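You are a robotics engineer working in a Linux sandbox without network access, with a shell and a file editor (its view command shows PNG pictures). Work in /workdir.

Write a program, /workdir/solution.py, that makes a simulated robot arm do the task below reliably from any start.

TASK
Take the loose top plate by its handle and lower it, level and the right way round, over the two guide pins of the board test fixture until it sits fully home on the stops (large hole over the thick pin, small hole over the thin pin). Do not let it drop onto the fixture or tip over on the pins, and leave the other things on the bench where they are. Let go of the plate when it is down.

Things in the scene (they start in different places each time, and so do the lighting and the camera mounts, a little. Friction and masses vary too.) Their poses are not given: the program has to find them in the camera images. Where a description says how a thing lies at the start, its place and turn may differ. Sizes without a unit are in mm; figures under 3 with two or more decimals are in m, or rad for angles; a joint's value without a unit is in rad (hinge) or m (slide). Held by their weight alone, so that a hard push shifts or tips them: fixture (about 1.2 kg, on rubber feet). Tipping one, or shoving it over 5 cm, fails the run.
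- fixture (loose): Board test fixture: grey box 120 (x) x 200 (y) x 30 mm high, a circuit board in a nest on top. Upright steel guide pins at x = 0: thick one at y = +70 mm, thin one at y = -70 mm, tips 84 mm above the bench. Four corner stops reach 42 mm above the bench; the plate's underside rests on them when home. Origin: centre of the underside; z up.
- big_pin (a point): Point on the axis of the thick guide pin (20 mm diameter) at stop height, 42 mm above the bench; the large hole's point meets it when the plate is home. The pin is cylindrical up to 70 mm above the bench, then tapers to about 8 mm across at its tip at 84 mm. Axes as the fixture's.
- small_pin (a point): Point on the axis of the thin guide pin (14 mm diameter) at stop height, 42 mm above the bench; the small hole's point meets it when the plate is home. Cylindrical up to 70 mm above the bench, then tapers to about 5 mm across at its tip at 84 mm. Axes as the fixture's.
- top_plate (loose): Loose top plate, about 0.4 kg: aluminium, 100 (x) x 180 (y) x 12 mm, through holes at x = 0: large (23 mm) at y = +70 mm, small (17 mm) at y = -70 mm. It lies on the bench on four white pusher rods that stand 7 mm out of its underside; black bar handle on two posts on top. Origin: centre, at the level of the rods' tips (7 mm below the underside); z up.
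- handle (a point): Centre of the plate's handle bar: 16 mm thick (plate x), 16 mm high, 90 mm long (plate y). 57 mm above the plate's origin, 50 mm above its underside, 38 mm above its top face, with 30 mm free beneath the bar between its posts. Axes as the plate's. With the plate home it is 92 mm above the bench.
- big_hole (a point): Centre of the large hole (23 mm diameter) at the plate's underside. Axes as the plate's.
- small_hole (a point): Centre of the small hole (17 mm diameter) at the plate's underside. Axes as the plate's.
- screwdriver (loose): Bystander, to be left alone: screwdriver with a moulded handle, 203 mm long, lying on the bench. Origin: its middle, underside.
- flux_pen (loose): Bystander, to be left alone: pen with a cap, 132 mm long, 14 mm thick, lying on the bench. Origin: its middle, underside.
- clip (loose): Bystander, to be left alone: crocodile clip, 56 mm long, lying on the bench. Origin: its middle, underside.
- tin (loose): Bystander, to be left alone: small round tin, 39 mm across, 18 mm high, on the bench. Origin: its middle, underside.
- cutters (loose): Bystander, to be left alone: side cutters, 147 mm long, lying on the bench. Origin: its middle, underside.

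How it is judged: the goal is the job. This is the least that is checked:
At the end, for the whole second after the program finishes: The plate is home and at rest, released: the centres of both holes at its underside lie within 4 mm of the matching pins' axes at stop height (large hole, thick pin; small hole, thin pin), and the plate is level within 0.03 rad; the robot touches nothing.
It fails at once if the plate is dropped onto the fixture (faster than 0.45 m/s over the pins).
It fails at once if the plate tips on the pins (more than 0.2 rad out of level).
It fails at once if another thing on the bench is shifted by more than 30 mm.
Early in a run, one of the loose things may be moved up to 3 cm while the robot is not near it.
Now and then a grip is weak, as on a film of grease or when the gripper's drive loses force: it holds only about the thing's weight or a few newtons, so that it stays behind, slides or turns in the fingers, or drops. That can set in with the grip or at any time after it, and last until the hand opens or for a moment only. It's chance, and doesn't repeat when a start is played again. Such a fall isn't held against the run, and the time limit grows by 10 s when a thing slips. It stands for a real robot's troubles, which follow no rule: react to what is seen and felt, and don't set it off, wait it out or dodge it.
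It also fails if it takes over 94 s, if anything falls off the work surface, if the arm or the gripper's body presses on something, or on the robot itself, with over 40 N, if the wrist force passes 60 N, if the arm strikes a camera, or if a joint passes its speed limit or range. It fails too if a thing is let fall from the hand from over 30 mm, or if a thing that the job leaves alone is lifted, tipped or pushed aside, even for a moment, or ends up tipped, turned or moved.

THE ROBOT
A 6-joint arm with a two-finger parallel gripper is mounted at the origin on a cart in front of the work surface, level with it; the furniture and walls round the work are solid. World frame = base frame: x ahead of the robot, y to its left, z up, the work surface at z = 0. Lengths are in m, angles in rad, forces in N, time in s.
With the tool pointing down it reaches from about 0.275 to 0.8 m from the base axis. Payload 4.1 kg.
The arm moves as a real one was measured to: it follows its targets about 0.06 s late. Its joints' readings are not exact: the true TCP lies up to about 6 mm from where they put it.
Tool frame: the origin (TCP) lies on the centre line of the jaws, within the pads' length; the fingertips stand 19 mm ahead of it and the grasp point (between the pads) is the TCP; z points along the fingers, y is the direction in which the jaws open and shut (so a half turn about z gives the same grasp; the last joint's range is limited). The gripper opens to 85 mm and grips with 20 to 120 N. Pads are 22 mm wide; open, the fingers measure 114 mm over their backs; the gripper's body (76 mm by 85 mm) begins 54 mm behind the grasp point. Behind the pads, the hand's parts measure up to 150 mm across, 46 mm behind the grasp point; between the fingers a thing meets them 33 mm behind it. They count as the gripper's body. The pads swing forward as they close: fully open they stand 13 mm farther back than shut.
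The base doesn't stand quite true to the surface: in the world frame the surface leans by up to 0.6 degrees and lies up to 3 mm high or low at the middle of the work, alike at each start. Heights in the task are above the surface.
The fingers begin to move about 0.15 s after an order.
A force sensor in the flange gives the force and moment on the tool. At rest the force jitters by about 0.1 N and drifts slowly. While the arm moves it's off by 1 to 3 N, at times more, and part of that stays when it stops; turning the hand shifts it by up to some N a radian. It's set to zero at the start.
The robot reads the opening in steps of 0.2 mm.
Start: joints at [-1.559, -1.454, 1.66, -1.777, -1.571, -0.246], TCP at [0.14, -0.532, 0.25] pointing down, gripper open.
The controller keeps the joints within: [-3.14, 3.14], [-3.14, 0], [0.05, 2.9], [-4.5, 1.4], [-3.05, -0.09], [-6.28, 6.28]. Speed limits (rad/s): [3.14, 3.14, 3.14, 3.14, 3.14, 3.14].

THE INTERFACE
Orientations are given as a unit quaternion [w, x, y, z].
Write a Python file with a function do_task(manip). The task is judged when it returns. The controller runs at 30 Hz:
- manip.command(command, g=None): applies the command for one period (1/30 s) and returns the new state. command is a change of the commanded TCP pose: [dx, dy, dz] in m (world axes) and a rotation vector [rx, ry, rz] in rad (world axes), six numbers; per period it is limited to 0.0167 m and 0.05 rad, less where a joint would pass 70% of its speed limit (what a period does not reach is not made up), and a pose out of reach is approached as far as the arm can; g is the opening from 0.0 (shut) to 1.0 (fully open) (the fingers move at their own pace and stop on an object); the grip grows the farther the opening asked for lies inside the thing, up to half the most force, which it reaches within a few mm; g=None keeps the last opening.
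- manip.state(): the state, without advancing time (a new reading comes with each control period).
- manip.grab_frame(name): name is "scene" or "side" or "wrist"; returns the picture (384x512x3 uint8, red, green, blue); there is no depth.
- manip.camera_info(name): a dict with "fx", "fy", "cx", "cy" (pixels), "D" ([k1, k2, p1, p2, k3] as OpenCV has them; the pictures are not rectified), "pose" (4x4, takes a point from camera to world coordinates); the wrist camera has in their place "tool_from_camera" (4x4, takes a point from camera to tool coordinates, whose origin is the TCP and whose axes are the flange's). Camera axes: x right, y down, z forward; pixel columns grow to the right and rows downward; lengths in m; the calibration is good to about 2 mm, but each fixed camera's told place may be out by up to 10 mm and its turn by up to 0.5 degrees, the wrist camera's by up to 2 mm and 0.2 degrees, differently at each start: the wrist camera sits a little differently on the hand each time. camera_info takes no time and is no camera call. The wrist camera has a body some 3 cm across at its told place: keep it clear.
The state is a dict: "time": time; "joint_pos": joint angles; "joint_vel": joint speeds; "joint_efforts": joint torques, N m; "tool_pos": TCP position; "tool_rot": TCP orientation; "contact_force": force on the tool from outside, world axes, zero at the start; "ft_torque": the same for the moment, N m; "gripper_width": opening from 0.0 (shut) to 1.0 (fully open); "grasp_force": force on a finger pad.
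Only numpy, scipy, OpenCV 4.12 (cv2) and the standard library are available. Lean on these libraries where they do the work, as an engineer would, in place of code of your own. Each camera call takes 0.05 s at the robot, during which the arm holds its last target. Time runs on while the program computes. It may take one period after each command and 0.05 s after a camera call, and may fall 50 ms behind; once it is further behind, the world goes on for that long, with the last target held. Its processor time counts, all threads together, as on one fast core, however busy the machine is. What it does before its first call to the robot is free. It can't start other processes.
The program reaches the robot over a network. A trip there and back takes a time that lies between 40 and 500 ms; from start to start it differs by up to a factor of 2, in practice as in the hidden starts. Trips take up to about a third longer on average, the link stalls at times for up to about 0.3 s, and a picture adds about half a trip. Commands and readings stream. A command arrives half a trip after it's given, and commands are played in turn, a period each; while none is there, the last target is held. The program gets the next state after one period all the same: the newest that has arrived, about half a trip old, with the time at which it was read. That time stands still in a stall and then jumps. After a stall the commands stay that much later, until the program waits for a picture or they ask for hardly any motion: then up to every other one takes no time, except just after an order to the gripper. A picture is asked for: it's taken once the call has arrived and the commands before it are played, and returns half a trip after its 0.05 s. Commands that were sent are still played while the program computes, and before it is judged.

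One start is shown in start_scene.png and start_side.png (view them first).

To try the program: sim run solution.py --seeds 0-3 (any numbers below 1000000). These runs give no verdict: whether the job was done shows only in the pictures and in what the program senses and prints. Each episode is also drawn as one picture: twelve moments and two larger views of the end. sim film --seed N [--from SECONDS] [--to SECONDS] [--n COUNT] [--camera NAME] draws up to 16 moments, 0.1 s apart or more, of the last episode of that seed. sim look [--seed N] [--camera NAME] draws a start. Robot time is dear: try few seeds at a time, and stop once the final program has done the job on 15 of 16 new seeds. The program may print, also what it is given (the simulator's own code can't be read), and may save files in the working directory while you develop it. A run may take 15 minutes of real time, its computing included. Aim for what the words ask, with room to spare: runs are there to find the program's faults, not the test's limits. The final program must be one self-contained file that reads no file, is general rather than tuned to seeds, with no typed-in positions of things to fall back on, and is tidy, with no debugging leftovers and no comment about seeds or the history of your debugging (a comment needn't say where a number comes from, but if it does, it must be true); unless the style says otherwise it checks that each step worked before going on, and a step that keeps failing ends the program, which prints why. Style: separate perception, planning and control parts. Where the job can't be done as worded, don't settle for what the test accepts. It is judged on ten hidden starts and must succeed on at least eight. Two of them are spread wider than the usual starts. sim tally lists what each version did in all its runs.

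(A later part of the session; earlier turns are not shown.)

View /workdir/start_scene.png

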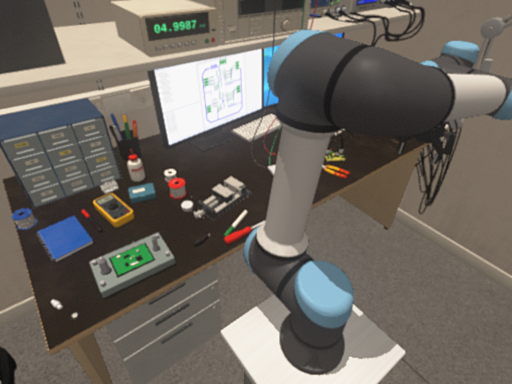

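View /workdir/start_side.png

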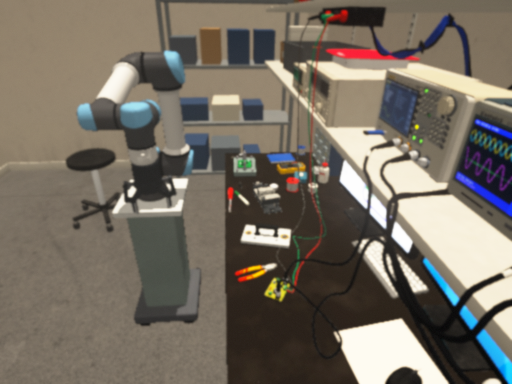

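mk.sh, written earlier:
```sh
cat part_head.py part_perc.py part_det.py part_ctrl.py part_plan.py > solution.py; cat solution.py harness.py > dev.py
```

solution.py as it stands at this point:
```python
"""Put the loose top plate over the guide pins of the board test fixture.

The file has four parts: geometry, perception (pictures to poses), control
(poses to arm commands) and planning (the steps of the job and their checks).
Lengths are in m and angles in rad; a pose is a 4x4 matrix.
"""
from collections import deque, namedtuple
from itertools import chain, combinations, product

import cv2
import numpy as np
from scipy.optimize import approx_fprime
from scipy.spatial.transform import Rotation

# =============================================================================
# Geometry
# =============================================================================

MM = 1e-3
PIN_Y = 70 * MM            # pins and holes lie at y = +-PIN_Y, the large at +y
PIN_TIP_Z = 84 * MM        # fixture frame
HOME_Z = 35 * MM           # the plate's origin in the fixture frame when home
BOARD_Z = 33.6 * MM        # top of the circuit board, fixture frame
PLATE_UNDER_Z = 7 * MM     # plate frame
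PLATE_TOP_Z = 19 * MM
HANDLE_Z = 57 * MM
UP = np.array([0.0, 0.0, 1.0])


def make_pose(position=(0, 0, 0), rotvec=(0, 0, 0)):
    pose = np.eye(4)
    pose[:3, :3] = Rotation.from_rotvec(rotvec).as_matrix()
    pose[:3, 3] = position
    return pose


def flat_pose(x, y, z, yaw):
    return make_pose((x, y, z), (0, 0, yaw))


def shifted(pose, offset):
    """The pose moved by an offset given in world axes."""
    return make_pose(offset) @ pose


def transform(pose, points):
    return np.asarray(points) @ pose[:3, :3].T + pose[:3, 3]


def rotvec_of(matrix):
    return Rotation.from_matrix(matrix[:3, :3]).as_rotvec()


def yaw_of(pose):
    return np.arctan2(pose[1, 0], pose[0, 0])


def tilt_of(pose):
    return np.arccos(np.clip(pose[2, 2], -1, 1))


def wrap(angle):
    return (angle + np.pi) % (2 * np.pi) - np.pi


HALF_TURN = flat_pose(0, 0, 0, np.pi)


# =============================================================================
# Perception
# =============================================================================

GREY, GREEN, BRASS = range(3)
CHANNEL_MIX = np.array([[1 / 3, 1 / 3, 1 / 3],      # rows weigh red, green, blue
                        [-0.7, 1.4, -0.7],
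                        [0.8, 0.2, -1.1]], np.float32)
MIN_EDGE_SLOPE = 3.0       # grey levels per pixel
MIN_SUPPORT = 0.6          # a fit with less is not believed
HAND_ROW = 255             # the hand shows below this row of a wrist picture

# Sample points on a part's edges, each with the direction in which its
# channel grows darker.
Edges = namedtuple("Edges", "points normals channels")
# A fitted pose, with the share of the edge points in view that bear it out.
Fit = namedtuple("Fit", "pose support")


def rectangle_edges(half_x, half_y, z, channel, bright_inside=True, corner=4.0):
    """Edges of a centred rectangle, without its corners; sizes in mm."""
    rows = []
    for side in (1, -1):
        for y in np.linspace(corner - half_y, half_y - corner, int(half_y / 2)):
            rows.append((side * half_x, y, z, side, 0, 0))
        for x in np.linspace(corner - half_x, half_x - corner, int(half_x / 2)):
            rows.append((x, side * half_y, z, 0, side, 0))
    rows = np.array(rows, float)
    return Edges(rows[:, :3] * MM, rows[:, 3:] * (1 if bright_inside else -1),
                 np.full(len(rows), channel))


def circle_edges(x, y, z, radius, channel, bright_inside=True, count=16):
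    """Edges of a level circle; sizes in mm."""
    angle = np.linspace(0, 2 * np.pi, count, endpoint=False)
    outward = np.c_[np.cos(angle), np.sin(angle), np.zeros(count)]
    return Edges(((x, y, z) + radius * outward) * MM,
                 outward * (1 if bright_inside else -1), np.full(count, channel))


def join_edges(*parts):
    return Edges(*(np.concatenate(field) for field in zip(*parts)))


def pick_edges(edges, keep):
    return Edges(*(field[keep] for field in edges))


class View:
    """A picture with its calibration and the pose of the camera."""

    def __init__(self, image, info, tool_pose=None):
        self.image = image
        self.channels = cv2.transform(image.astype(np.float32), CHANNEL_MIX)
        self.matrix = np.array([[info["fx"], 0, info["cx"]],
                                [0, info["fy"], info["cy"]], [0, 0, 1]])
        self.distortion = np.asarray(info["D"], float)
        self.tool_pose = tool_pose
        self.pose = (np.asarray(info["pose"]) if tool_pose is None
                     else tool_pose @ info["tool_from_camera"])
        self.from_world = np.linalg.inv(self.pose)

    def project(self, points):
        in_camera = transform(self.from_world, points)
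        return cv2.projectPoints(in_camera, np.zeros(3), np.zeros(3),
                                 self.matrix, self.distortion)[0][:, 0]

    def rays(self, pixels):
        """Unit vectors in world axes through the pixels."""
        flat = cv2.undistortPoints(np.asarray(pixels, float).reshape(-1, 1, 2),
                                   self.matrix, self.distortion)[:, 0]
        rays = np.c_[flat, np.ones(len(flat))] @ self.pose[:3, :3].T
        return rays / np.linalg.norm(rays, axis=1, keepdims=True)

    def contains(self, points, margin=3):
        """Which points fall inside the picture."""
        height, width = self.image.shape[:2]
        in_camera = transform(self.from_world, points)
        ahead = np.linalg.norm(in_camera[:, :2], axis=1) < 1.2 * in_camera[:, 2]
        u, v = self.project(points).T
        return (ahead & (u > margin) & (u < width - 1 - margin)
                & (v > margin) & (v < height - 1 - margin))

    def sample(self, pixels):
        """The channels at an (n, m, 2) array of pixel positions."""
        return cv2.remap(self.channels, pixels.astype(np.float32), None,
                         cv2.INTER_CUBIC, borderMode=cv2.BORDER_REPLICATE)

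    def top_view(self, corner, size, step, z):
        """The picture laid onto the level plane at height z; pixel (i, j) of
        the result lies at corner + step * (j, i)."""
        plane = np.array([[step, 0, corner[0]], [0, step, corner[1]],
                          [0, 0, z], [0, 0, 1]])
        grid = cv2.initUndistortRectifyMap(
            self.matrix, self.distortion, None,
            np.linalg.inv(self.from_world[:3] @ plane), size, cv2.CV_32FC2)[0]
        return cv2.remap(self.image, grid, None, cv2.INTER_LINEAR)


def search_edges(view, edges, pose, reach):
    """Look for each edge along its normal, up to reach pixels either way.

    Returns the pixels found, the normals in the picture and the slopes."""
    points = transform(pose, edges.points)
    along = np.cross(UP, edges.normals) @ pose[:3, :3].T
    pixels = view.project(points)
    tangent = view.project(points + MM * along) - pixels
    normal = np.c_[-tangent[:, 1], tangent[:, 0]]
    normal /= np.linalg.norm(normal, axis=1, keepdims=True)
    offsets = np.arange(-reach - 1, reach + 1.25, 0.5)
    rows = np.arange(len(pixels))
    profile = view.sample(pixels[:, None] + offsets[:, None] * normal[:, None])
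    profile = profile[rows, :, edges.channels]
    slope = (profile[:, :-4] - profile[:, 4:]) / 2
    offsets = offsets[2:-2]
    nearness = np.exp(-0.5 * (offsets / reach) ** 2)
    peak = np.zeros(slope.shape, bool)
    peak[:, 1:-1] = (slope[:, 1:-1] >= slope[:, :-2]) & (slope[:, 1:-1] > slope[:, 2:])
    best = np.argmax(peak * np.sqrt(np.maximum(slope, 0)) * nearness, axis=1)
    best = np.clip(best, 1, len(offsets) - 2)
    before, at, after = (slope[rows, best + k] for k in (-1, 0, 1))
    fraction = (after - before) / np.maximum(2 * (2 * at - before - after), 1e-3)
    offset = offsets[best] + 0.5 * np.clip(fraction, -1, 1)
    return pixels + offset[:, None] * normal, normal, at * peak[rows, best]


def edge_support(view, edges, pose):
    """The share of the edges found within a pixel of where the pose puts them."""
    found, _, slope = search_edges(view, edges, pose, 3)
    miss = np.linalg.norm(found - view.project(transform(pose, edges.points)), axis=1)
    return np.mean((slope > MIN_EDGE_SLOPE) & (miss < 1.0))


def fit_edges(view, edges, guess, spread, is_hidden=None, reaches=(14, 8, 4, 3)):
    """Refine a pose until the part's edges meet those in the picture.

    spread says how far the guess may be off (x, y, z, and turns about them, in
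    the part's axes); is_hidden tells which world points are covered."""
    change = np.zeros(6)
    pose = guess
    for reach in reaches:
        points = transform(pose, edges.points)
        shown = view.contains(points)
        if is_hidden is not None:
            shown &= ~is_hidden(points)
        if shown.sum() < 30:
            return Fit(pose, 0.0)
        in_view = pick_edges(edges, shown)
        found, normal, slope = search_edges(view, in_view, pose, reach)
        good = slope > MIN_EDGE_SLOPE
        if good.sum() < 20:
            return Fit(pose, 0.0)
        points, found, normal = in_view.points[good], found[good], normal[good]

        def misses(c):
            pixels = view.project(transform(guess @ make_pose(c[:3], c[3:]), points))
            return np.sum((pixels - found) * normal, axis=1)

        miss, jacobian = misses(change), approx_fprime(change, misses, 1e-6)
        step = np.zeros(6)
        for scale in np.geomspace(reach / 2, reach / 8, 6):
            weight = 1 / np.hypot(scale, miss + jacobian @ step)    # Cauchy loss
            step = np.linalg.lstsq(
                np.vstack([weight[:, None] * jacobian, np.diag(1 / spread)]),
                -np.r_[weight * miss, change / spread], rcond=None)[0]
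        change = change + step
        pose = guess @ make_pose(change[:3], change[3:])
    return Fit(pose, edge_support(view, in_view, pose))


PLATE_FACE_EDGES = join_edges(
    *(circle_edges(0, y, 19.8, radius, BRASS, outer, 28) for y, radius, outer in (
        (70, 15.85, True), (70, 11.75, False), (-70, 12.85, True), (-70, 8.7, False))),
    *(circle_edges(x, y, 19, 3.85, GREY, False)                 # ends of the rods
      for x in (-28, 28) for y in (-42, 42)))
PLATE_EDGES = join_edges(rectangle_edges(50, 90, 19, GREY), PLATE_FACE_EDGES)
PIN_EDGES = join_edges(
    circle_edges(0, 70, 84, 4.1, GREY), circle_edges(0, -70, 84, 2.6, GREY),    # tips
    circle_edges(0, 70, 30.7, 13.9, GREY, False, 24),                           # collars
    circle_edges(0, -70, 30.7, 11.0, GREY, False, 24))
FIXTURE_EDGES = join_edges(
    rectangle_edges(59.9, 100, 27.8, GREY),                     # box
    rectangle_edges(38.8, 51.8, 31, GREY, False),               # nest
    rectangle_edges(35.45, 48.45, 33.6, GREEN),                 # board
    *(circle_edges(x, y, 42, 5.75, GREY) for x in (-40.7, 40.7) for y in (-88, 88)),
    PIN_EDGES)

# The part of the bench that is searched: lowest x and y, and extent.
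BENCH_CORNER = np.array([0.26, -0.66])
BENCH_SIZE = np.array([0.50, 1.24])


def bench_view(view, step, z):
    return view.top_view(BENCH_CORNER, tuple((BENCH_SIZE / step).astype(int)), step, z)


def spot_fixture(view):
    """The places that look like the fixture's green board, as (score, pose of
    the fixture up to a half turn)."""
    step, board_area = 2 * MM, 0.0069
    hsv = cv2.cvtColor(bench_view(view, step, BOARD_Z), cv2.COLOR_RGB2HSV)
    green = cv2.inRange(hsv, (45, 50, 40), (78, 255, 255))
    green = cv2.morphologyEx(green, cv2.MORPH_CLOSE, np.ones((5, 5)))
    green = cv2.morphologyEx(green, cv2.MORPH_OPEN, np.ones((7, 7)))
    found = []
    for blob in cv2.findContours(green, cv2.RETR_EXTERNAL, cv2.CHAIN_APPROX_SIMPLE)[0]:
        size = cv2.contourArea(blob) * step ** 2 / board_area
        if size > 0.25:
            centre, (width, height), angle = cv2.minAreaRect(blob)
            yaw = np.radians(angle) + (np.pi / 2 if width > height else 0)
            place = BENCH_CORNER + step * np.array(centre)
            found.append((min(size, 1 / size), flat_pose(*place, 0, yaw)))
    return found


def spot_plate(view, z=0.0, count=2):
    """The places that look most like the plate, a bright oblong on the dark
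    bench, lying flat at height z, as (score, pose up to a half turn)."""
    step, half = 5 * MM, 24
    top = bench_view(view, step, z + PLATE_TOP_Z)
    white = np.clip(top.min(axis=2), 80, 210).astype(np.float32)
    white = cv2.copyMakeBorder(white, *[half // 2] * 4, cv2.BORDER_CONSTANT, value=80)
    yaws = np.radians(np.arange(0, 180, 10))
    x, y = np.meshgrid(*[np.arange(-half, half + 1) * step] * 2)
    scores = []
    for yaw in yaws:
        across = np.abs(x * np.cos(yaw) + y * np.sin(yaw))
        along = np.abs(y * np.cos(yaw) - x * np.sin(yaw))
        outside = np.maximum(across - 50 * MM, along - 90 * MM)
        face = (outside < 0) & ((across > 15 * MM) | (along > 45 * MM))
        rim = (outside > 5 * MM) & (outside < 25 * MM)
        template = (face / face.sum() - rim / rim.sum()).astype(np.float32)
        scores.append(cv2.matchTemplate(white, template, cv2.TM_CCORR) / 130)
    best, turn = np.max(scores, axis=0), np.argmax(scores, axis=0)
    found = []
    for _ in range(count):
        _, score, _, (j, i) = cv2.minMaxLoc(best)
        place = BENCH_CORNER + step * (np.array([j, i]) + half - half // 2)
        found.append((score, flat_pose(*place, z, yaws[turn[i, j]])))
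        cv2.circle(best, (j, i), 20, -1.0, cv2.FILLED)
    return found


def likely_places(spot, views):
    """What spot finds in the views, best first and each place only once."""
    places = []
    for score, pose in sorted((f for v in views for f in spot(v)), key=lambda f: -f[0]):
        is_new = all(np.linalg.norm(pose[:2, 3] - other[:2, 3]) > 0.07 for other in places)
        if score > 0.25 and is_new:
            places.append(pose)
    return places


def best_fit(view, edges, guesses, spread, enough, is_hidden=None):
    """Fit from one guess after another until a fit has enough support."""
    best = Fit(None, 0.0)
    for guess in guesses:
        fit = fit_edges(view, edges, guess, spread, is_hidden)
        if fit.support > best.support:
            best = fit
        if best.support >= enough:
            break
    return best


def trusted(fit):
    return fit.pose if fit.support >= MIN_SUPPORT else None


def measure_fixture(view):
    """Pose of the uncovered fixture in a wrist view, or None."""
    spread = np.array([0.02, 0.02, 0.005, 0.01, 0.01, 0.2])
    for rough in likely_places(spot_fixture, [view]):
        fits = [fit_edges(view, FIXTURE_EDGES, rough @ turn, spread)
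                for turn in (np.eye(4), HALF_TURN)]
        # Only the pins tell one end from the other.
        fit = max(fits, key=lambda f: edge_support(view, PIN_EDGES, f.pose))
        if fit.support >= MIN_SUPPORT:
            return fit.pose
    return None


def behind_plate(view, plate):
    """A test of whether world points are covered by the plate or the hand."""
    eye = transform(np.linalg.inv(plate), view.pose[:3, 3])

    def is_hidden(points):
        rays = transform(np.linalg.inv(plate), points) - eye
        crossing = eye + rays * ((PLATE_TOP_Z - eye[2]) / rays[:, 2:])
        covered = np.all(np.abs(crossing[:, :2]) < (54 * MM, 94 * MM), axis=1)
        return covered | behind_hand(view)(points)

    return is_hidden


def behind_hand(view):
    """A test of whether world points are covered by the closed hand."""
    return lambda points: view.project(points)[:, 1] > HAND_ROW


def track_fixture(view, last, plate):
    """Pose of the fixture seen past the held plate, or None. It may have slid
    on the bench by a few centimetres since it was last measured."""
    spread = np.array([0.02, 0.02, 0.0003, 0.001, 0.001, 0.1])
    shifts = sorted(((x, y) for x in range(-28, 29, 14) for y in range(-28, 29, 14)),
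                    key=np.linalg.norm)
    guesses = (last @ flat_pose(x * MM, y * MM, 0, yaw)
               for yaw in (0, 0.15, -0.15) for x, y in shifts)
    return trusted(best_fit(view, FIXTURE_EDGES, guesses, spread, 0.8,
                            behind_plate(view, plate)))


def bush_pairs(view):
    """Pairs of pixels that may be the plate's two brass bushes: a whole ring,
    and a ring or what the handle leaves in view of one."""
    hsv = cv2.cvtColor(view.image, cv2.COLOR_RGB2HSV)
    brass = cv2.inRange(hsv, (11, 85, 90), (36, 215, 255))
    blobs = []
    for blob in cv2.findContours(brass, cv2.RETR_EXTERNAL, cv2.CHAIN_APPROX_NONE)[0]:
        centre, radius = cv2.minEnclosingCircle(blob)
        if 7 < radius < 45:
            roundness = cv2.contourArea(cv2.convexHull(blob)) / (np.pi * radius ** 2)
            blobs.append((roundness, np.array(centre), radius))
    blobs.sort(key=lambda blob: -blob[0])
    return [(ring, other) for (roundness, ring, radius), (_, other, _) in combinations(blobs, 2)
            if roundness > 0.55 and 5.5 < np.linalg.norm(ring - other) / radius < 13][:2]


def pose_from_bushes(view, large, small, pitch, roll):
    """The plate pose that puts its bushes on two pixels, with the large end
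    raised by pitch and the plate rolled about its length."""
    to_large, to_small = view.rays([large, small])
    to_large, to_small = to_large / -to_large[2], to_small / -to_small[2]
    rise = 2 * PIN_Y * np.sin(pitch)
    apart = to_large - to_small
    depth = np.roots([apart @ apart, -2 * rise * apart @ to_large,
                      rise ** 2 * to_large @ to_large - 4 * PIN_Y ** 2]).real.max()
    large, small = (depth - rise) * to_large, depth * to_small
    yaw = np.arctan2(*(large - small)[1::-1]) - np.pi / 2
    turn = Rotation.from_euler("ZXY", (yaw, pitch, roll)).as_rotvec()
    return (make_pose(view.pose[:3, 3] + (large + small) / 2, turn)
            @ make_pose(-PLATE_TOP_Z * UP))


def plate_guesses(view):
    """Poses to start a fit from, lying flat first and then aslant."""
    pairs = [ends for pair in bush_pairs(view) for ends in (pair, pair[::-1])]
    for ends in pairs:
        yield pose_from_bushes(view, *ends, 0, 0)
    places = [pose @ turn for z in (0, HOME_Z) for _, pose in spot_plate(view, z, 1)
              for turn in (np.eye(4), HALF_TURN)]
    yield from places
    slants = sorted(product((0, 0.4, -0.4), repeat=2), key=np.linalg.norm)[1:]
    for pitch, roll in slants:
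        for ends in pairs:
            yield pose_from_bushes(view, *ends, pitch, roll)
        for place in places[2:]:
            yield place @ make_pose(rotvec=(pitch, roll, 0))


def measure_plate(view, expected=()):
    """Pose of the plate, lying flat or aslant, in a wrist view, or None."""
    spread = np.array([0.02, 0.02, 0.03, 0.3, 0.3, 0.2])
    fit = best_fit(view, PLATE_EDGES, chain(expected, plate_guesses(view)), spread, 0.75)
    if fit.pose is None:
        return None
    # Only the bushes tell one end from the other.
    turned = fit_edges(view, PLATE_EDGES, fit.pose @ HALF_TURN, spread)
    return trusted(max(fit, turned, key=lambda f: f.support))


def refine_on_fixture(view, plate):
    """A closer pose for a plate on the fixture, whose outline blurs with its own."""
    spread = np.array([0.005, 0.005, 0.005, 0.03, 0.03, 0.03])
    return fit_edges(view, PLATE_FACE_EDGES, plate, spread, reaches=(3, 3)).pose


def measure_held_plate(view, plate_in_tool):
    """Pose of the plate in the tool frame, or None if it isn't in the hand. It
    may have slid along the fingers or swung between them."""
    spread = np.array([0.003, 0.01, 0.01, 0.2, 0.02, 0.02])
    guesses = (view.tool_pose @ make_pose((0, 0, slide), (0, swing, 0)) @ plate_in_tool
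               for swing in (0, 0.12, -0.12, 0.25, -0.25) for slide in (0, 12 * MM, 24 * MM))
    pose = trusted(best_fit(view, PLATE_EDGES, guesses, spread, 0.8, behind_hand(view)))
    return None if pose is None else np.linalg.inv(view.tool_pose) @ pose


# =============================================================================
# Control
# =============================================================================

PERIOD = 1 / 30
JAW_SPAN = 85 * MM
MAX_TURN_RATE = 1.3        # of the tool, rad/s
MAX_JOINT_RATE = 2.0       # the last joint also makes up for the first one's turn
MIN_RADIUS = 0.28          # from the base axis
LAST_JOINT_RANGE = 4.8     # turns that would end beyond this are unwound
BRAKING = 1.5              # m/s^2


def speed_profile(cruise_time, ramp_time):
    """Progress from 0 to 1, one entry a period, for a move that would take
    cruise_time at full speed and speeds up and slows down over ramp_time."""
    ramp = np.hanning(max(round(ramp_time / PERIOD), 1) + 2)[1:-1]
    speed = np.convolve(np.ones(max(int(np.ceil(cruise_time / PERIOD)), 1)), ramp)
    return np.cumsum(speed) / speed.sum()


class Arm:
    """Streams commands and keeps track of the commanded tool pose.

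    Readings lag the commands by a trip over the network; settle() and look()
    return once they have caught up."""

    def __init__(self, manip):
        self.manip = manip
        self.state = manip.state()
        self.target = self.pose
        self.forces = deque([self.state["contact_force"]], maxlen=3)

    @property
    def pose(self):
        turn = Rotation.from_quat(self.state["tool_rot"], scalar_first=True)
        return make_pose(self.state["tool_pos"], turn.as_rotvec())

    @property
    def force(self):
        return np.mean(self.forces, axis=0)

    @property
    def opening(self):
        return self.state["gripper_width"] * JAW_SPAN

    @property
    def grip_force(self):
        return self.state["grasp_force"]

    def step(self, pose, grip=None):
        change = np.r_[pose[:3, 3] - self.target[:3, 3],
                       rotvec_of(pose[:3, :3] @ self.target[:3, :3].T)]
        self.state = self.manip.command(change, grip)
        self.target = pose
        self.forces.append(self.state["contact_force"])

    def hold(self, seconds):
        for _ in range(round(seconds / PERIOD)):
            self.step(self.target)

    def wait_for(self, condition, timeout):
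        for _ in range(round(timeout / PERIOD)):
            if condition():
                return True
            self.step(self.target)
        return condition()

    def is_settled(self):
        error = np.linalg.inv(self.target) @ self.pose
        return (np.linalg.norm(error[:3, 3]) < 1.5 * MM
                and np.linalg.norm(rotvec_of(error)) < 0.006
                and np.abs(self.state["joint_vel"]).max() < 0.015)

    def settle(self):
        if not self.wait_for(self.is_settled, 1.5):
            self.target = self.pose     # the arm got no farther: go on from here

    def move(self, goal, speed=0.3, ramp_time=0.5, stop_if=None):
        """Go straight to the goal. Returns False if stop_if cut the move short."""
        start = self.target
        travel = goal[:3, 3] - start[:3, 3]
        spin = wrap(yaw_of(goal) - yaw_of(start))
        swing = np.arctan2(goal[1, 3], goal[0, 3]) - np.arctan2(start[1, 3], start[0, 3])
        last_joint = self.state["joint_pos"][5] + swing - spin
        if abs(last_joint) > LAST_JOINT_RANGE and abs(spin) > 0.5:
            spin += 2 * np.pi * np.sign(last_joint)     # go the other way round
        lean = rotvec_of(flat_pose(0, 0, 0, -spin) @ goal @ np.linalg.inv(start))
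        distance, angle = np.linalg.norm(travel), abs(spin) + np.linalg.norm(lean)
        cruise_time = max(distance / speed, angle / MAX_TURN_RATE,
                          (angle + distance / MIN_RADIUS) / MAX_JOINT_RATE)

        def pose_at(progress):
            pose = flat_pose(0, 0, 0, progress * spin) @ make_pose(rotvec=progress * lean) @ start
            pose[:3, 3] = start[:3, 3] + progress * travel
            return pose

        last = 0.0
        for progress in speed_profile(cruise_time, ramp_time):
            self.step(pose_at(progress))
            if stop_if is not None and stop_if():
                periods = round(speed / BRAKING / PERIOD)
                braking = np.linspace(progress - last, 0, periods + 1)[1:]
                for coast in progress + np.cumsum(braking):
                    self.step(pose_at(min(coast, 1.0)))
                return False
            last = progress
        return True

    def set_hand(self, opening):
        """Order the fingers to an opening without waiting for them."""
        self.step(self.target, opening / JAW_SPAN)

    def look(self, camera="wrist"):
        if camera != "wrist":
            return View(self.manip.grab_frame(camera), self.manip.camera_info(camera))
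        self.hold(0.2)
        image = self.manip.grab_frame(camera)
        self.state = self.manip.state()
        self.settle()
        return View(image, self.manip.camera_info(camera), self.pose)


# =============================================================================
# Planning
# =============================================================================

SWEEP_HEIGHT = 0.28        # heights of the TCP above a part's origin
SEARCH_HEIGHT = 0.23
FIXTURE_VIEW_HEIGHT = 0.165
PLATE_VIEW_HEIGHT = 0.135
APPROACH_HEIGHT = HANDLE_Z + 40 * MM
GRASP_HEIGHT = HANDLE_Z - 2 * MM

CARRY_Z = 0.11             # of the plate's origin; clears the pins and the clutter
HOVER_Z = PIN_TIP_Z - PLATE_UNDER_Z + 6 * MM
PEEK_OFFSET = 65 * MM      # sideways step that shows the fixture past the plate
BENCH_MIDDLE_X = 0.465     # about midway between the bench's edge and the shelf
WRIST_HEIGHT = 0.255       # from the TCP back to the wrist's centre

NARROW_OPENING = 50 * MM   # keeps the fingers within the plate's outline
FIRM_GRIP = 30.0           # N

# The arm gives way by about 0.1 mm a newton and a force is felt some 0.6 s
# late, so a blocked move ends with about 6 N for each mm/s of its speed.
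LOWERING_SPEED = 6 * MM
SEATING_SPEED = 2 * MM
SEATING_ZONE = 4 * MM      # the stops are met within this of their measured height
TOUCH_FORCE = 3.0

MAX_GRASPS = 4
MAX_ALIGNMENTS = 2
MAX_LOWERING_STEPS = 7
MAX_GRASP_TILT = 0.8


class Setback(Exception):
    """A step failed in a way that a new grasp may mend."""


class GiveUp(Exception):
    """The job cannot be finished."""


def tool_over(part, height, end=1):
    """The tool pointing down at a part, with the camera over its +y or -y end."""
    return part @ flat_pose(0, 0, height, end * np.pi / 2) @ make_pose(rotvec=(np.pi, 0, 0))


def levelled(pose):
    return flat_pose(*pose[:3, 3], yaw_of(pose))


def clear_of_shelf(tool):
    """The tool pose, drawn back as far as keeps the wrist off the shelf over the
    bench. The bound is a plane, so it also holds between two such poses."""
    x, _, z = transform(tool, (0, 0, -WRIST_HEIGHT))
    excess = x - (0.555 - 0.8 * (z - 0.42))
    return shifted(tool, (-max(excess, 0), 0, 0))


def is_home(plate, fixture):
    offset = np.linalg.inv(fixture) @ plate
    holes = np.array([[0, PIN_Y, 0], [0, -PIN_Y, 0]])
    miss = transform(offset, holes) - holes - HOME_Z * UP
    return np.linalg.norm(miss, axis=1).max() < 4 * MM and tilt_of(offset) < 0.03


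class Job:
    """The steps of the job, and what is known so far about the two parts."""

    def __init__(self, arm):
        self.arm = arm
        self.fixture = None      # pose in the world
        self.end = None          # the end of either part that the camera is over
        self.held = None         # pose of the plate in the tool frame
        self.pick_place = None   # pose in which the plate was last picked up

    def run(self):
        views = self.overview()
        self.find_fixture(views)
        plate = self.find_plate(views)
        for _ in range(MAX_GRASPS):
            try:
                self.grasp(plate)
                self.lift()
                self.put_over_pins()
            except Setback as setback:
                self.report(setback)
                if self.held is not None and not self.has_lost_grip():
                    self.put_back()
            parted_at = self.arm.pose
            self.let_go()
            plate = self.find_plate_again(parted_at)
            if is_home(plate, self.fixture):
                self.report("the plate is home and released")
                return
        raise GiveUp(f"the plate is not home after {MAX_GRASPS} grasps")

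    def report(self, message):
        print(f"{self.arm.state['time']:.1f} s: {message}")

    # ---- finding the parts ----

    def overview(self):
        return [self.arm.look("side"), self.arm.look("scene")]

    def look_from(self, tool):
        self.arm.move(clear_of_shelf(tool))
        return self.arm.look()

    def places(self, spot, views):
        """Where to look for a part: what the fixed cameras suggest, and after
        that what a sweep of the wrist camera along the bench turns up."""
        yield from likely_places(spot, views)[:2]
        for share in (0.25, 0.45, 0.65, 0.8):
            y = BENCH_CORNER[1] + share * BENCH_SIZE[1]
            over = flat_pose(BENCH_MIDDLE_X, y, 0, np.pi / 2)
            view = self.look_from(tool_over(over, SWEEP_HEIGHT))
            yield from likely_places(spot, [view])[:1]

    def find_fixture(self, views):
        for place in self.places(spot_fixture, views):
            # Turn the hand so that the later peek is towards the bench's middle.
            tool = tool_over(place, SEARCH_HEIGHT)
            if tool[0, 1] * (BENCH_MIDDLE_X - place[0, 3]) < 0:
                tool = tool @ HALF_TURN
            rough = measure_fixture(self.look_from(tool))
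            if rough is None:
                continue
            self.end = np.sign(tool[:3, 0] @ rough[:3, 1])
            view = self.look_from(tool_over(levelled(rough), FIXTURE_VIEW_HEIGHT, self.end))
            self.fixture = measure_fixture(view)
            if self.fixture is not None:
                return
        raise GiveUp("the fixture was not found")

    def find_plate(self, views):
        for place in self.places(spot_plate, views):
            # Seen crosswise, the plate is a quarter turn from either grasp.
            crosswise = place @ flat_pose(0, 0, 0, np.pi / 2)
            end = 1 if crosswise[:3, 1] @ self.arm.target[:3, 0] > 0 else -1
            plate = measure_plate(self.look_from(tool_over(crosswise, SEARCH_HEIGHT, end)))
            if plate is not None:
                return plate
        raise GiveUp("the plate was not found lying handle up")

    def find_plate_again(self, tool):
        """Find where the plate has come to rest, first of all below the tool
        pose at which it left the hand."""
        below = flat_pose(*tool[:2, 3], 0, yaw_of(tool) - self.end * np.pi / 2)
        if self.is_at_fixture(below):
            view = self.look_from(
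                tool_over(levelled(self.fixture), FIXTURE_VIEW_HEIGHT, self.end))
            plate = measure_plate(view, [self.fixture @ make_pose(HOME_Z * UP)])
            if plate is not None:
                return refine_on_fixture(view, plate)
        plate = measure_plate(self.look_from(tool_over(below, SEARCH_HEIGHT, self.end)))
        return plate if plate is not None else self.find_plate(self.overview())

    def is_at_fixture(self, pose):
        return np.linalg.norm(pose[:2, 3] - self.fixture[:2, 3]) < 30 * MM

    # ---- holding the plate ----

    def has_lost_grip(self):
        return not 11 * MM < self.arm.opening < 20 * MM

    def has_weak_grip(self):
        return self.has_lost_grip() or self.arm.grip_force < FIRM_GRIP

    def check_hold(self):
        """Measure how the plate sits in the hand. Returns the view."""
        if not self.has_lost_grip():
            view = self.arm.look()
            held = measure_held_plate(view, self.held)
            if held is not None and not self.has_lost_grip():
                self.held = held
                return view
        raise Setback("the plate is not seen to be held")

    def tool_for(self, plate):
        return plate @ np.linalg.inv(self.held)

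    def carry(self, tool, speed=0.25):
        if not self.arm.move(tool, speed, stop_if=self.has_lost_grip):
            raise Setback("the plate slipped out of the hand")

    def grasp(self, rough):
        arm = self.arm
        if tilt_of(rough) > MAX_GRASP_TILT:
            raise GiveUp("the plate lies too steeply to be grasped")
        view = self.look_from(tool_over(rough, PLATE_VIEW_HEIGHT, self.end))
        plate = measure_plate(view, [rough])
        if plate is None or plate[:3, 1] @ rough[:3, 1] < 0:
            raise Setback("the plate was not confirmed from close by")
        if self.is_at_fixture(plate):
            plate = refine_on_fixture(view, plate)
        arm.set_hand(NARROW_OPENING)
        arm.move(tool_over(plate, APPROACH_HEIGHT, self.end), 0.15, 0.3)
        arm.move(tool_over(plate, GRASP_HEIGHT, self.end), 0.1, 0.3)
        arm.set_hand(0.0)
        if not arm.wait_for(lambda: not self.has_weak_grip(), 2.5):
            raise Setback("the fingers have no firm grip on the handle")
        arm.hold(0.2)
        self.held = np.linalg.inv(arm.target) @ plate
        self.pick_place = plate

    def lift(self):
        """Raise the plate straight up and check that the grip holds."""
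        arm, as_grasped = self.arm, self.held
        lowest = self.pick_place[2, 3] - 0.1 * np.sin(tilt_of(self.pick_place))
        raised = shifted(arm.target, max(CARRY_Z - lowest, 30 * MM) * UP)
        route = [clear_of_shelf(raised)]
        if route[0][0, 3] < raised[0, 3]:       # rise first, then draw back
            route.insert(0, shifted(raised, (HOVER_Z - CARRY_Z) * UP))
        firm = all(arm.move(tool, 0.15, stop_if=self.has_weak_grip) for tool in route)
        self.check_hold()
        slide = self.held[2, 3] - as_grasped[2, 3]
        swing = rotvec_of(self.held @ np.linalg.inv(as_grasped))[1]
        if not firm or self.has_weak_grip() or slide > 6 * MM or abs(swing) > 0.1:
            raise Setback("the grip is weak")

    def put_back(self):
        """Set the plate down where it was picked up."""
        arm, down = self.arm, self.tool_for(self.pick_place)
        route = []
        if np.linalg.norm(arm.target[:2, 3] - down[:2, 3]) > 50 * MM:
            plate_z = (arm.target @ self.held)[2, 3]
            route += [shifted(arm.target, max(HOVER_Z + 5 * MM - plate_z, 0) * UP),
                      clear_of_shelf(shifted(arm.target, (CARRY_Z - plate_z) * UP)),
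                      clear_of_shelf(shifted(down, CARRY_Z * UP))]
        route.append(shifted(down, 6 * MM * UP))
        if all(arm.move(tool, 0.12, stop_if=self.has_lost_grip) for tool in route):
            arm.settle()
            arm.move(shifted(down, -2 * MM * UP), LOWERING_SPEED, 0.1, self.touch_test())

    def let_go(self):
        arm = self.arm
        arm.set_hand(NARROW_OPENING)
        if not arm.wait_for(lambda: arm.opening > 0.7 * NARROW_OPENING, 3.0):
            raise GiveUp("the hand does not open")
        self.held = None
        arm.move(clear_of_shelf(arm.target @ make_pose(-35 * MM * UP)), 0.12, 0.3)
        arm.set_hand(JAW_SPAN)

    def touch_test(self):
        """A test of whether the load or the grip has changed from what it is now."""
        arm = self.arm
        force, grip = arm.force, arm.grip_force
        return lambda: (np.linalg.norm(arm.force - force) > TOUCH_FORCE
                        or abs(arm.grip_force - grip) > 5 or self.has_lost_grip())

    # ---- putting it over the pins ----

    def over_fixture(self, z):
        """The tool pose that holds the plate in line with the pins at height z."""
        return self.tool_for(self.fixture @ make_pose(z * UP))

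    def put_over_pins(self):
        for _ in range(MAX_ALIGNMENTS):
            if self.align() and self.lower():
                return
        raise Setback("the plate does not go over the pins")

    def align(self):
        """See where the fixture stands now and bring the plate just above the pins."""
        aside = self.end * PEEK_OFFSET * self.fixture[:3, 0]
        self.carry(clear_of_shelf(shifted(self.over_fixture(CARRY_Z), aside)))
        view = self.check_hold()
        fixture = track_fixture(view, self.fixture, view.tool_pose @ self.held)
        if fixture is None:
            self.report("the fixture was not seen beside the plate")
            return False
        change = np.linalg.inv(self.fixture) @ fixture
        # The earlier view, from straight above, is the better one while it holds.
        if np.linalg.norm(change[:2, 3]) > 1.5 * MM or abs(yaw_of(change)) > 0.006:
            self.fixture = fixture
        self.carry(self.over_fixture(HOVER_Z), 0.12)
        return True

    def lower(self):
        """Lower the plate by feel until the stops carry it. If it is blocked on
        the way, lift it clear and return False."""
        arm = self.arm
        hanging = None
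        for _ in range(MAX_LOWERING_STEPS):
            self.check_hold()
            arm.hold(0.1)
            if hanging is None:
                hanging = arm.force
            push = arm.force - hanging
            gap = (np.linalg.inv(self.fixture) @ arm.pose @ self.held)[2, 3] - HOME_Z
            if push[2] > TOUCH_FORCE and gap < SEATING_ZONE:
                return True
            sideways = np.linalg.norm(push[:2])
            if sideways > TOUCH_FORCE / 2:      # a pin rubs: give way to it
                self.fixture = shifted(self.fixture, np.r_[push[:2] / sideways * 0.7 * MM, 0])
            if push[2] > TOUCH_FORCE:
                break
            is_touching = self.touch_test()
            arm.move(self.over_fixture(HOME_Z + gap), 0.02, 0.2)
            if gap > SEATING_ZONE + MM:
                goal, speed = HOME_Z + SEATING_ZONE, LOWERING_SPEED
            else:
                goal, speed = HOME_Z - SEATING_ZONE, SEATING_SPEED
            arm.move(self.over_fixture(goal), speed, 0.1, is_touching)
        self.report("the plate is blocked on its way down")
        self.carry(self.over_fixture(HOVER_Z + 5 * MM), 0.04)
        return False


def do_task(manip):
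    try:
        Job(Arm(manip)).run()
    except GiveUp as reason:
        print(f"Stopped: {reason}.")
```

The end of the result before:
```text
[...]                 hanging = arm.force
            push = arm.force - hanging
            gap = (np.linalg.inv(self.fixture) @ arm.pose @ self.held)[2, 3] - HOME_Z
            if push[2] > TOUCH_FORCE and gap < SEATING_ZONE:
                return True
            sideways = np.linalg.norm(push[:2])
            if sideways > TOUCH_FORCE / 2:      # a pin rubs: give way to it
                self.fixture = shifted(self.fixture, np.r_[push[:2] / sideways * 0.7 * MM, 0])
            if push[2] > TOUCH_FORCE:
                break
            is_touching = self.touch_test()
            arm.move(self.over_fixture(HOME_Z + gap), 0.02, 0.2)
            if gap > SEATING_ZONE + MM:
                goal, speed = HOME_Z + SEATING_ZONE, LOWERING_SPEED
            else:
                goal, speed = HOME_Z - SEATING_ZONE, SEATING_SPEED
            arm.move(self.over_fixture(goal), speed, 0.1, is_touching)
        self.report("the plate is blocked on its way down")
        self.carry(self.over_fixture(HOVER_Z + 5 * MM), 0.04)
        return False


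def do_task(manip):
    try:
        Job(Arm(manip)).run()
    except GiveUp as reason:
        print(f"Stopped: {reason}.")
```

```bash
cd /workdir; python3 - <<'E'
s=open('part_det.py').read()
s=s.replace("PLATE_FACE_EDGES = join_edges(\n","# ---- the two parts; sizes the task does not give were measured in wrist pictures ----\n\nPLATE_FACE_EDGES = join_edges(\n")
s=s.replace("    *(circle_edges(0, y, 19.8, radius, BRASS, outer, 28) for y, radius, outer in (\n        (70, 15.85, True), (70, 11.75, False), (-70, 12.85, True), (-70, 8.7, False))),\n",
"    *(circle_edges(0, y, 19.8, radius, BRASS, outer, 28)        # rims of the bushes\n      for y, radius, outer in ((70, 15.85, True), (70, 11.75, False),\n                               (-70, 12.85, True), (-70, 8.7, False))),\n")
s=s.replace("# The part of the bench that is searched","# ---- rough places, from any camera ----\n\n# The part of the bench that is searched")
s=s.replace("def best_fit(","# ---- exact poses, from the wrist camera ----\n\ndef best_fit(")
s=s.replace("    step, half = 5 * MM, 24\n","    step, half = 5 * MM, 24     # half the template's side, in steps\n    dark, bright = 80, 210\n").replace("axis=2), 80, 210)","axis=2), dark, bright)").replace("value=80","value=dark").replace("/ 130)","/ (bright - dark))")
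open('part_det.py','w').write(s)
E
sed -i 's/^MAX_LOWERING_STEPS = 7/MAX_LOWERING_STEPS = 10/' part_plan.py; sh mk.sh; sim run solution.py --seeds 5000-5007 | grep -v -e printed -e drawn | sed 's/(forces smoothed.*limit)//'
```

```text
seed 5000: ran (39.5 s, 0.21 s of it while the program computed)
  peaks : {'wrist_N': 10.17, 'joint_speed': 0.42}
    38.0 s: the plate is home and released
seed 5001: ran (42.09 s, 0.31 s of it while the program computed)
  peaks : {'wrist_N': 14.17, 'joint_speed': 0.41}
    40.5 s: the plate is home and released
seed 5002: ran (38.26 s, 0.18 s of it while the program computed)
  peaks : {'wrist_N': 13.85, 'joint_speed': 0.41}
    36.7 s: the plate is home and released
seed 5003: ran (36.03 s, 0.1 s of it while the program computed)
  peaks : {'wrist_N': 7.87, 'joint_speed': 0.41}
    34.5 s: the plate is home and released
seed 5004: ran (41.79 s, 0.59 s of it while the program computed)
  peaks : {'wrist_N': 14.61, 'joint_speed': 0.42}
    40.2 s: the plate is home and released
seed 5005: ran (37.97 s, 0.17 s of it while the program computed)
  peaks : {'wrist_N': 8.15, 'joint_speed': 0.47}
    36.5 s: the plate is home and released
seed 5006: ran (40.67 s, 0.15 s of it while the program computed)
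  peaks : {'wrist_N': 14.28, 'joint_speed': 0.39}
    39.1 s: the plate is home and released
seed 5007: ran (36.58 s)
  peaks : {'wrist_N': 9.38, 'joint_speed': 0.52}
    35.1 s: the plate is home and released
8 run
```

```bash
cd /workdir; sim run solution.py --seeds 5008-5015 | grep -v -e printed -e drawn | sed 's/(forces smoothed.*limit)//'; python3 -c "
import cv2,glob,numpy as np
fs=[glob.glob(f'pics/film_*_{s}.png') for s in range(5000,5016)];print([len(f) for f in fs])
ims=[cv2.imread(f[0]) for f in fs if f]
o=[cv2.resize(i[675:,:600],None,fx=.75,fy=.75,interpolation=cv2.INTER_AREA) for i in ims]
while len(o)%4:o.append(o[0]*0)
cv2.imwrite('m1.png',np.vstack([np.hstack(o[i:i+4]) for i in range(0,len(o),4)]))
o=[np.hstack([i[30:200,:220],i[480:650,900:1120]]) for i in ims]
while len(o)%4:o.append(o[0]*0)
cv2.imwrite('m2.png',np.vstack([np.hstack(o[i:i+4]) for i in range(0,len(o),4)]))
"
```

View /workdir/m1.png

View /workdir/m2.png

```text
seed 5008: ran (40.35 s, 0.74 s of it while the program computed)
  peaks : {'wrist_N': 10.92, 'joint_speed': 0.4}
    38.8 s: the plate is home and released
seed 5009: ran (38.18 s, 0.33 s of it while the program computed)
  peaks : {'wrist_N': 9.59, 'joint_speed': 0.39}
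    36.7 s: the plate is home and released
seed 5010: ran (39.31 s, 1.32 s of it while the program computed)
  peaks : {'wrist_N': 11.92, 'joint_speed': 0.4}
    37.8 s: the plate is home and released
seed 5011: ran (38.4 s, 0.14 s of it while the program computed)
  peaks : {'wrist_N': 8.92, 'joint_speed': 0.41}
    36.9 s: the plate is home and released
seed 5012: ran (39.54 s, 0.15 s of it while the program computed)
  peaks : {'wrist_N': 13.47, 'joint_speed': 0.47}
    38.0 s: the plate is home and released
seed 5013: ran (36.58 s, 0.17 s of it while the program computed)
  peaks : {'wrist_N': 10.21, 'joint_speed': 0.41}
    35.1 s: the plate is home and released
seed 5014: ran (38.12 s, 0.06 s of it while the program computed)
  peaks : {'wrist_N': 9.83, 'joint_speed': 0.41}
    36.6 s: the plate is home and released
seed 5015: ran (38.16 s, 0.06 s of it while the program computed)
  peaks : {'wrist_N': 11.38, 'joint_speed': 0.42}
    36.7 s: the plate is home and released
8 run
[1, 1, 1, 1, 1, 1, 1, 1, 1, 1, 1, 1, 1, 1, 1, 1]
```

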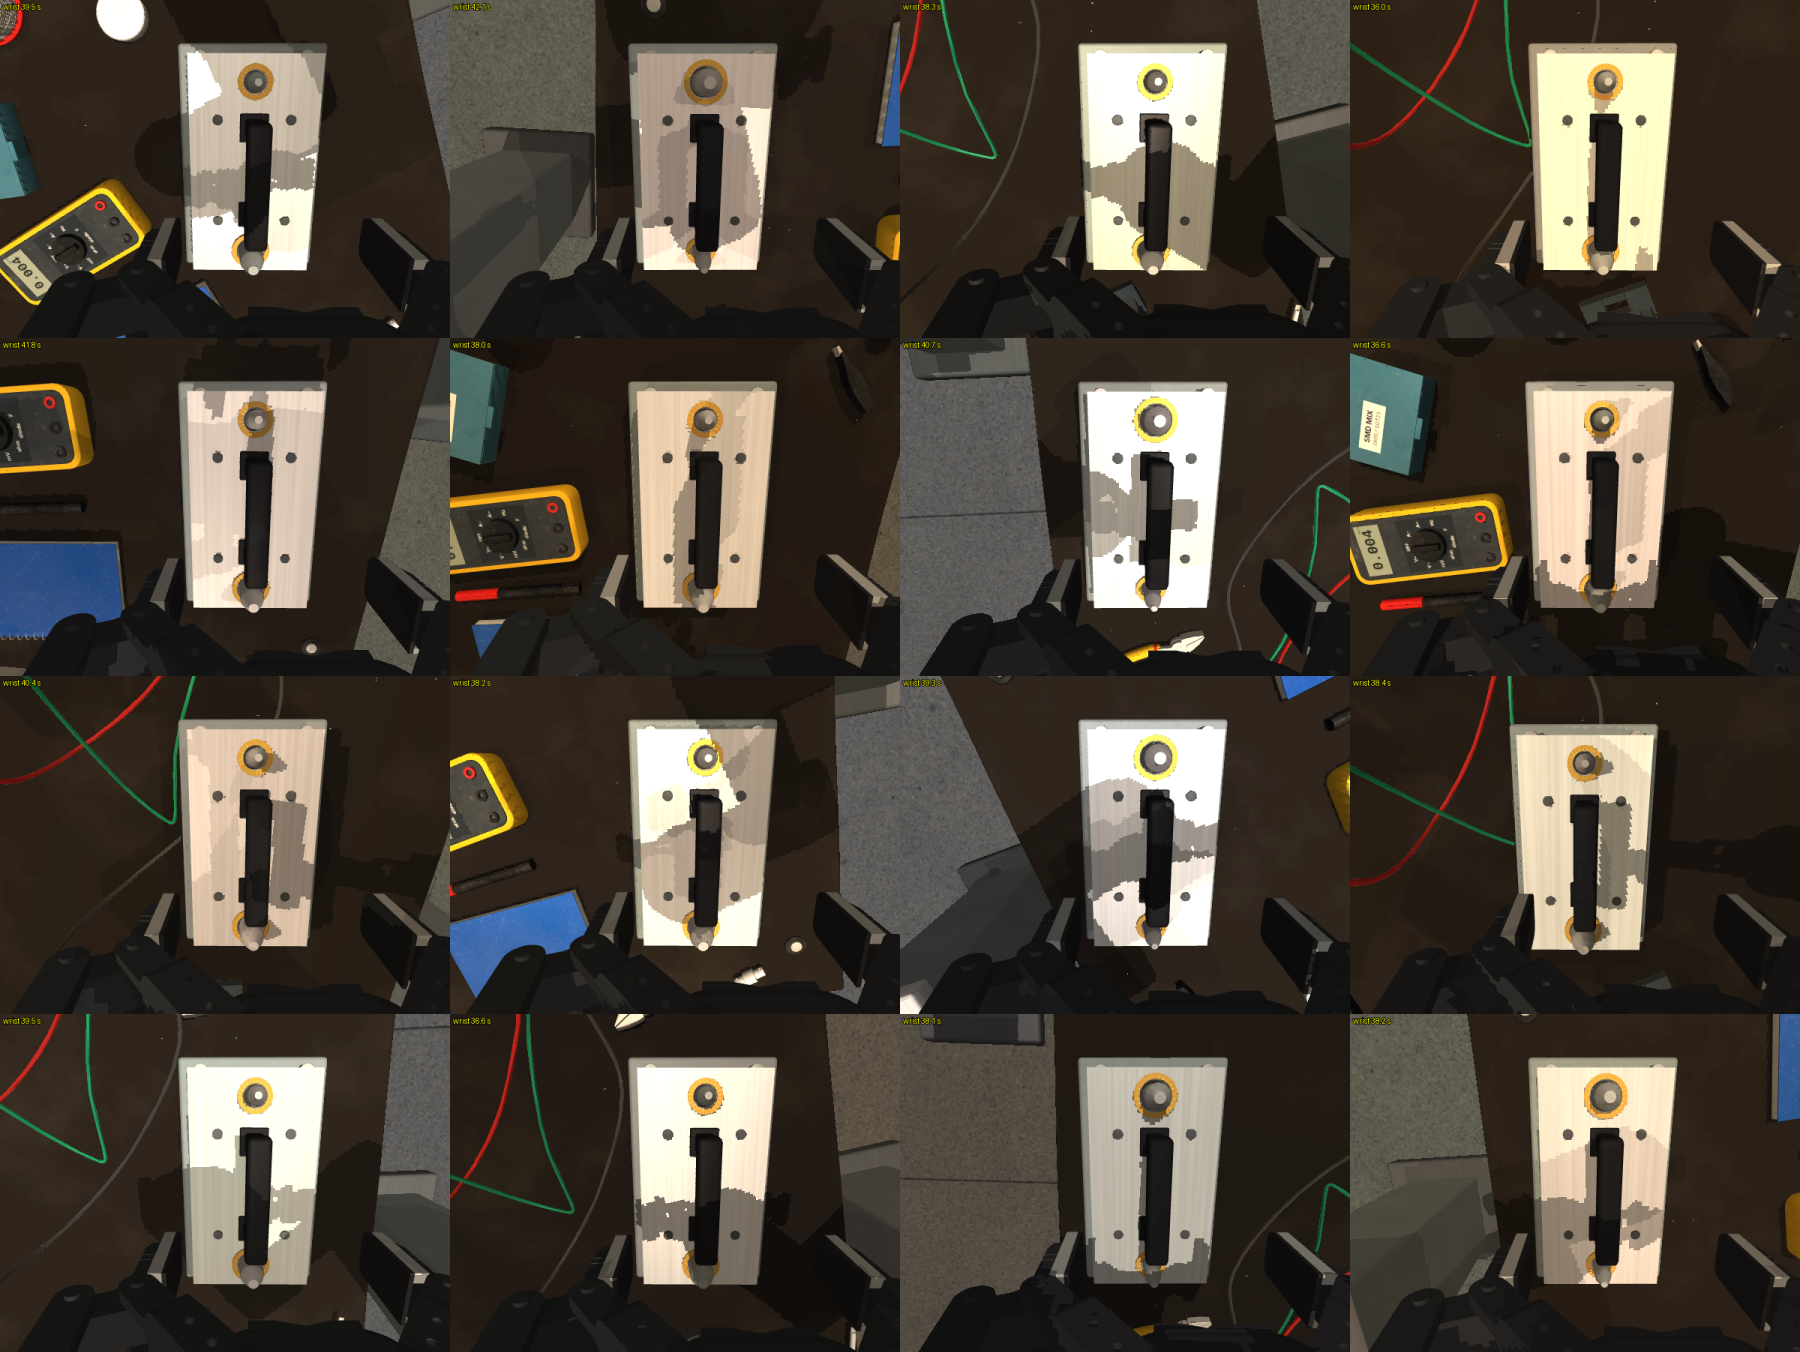

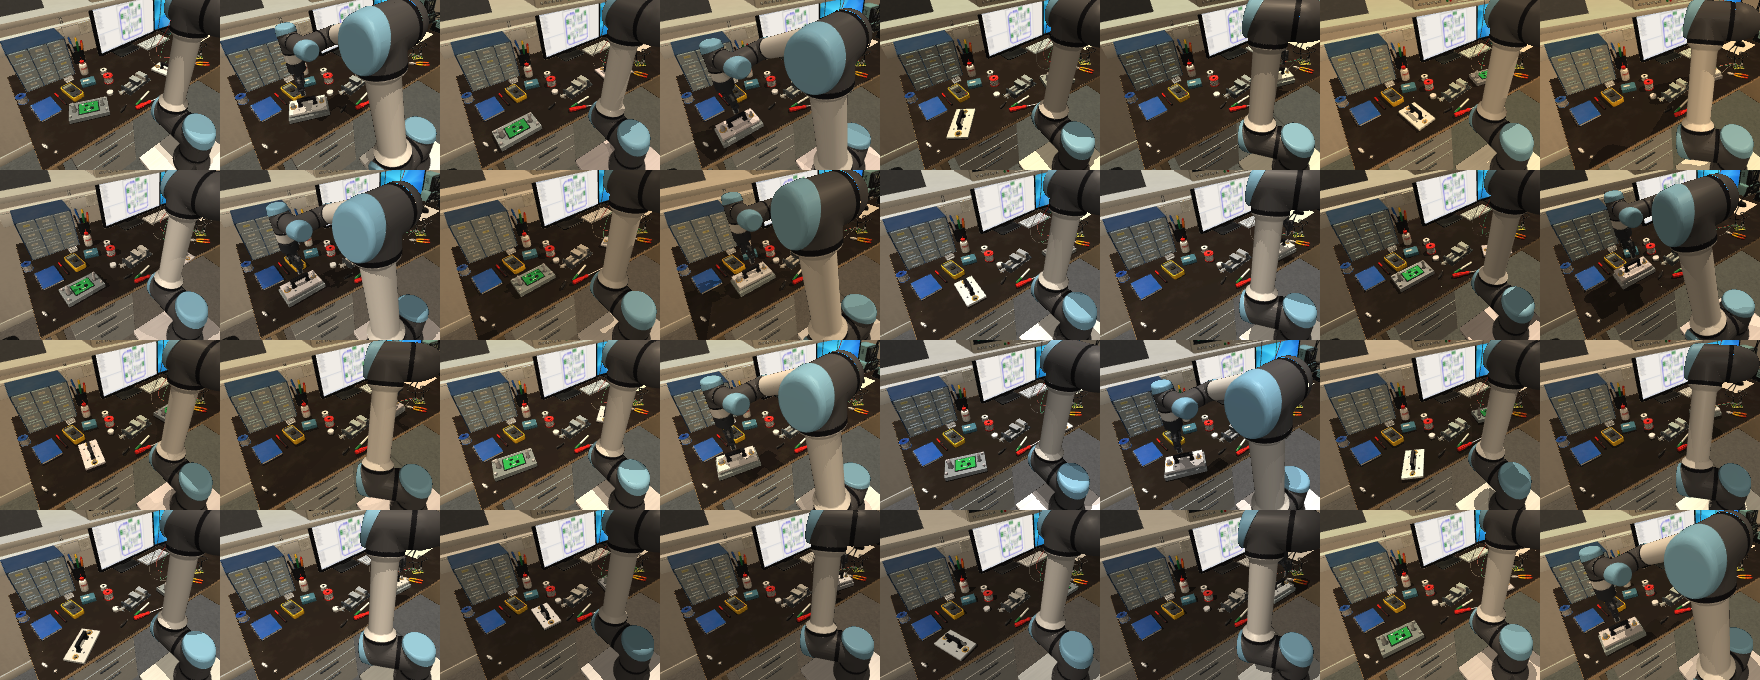

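```bash
cd /workdir; cat > mock.py <<'E'
from solution import *
import pickle
sh=pickle.load(open('d/r_0.34244.pkl','rb'))['shots']
class M:
    def __init__(s,T): s.T=T.copy();s.t=0;s.path=[];s.mx=np.zeros(2)
    def state(s): return dict(time=s.t,tool_pos=s.T[:3,3].copy(),tool_rot=Rotation.from_matrix(s.T[:3,:3]).as_quat(scalar_first=True),joint_pos=np.zeros(6),joint_vel=np.zeros(6),contact_force=np.zeros(3),gripper_width=.175,grasp_force=59)
    def command(s,c,g=None):
        s.T[:3,3]+=c[:3];s.T[:3,:3]=Rotation.from_rotvec(c[3:]).as_matrix()@s.T[:3,:3];s.t+=1/30;s.path.append(s.T[:3,3].copy())
        s.mx=np.maximum(s.mx,[np.linalg.norm(c[:3]),np.linalg.norm(c[3:])]);return s.state()
    def grab_frame(s,n): return np.zeros((384,512,3),'u1')
    def camera_info(s,n): return next(x[3] for x in sh if x[0]==n)
P=flat_pose(.5,-.3,0,1)
for start in (flat_pose(.5,-.3,.06,1),flat_pose(.48,.25,.05,0)):
    m=M(tool_over(start,.056));j=Job(Arm(m));j.end=1;j.held=np.linalg.inv(tool_over(np.eye(4),.056));j.pick_place=P;j.put_back()
    print(np.round(np.array(m.path)[::25]*1000).tolist(),(m.T@j.held)[:3,3].round(4),m.mx)
m=M(tool_over(flat_pose(.14,-.53,0,0),.25));do_task(m);print(m.t,m.mx)
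E
python3 mock.py; sim tally | tail -30; grep -n -i -E "seed|open\(|pickle|debug" solution.py; wc -l solution.py
```

```text
[[500.0, -300.0, 116.0], [500.0, -300.0, 62.0], [500.0, -300.0, 58.0]] [ 0.5   -0.3   -0.002] [3.83879239e-03 1.02413357e-16]
[[480.0, 250.0, 106.0], [480.0, 250.0, 144.0], [480.0, 245.0, 166.0], [484.0, 150.0, 166.0], [487.0, 51.0, 166.0], [491.0, -49.0, 166.0], [494.0, -149.0, 166.0], [498.0, -248.0, 166.0], [500.0, -300.0, 164.0], [500.0, -300.0, 78.0], [500.0, -300.0, 59.0], [500.0, -300.0, 54.0]] [ 0.5   -0.3   -0.002] [0.00398814 0.00724638]
Stopped: the fixture was not found.
6.43333333333332 [0.00992    0.03569992]
version 1, p0.py: 1 runs, on seeds 1; peak wrist force 0 N, highest fall 0 mm, largest shift of a thing to be left alone 0 mm
version 2, p1.py: 1 runs, on seeds 1; peak wrist force 2 N, highest fall 0 mm, largest shift of a thing to be left alone 0 mm
version 3, p2.py: 16 runs, on seeds 10-25; peak wrist force 0 N, highest fall 0 mm, largest shift of a thing to be left alone 0 mm
version 4, dev.py: 1 runs, on seeds 1; peak wrist force 10 N, highest fall 0 mm, largest shift of a thing to be left alone 0 mm
version 5, dev.py: 4 runs, on seeds 10-13; peak wrist force 15 N, highest fall 0 mm, largest shift of a thing to be left alone 0 mm
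version 6, dev.py: 8 runs, on seeds 14-21; peak wrist force 19 N, highest fall 0 mm, largest shift of a thing to be left alone 0 mm
version 7, drop1.py: 2 runs, on seeds 12-13; peak wrist force 13 N, highest fall 680 mm, largest shift of a thing to be left alone 781 mm
version 8, drop2.py: 1 runs, on seeds 15; peak wrist force 10 N, highest fall 18 mm, largest shift of a thing to be left alone 0 mm
version 9, drop3.py: 1 runs, on seeds 16; peak wrist force 6 N, highest fall 17 mm, largest shift of a thing to be left alone 0 mm
version 10, off3.py: 1 runs, on seeds 18; peak wrist force 22 N, highest fall 0 mm, largest shift of a thing to be left alone 0 mm
version 11, solution.py as it stands: 16 runs, on seeds 5000-5015; peak wrist force 15 N, highest fall 0 mm, largest shift of a thing to be left alone 0 mm
900 solution.py
```

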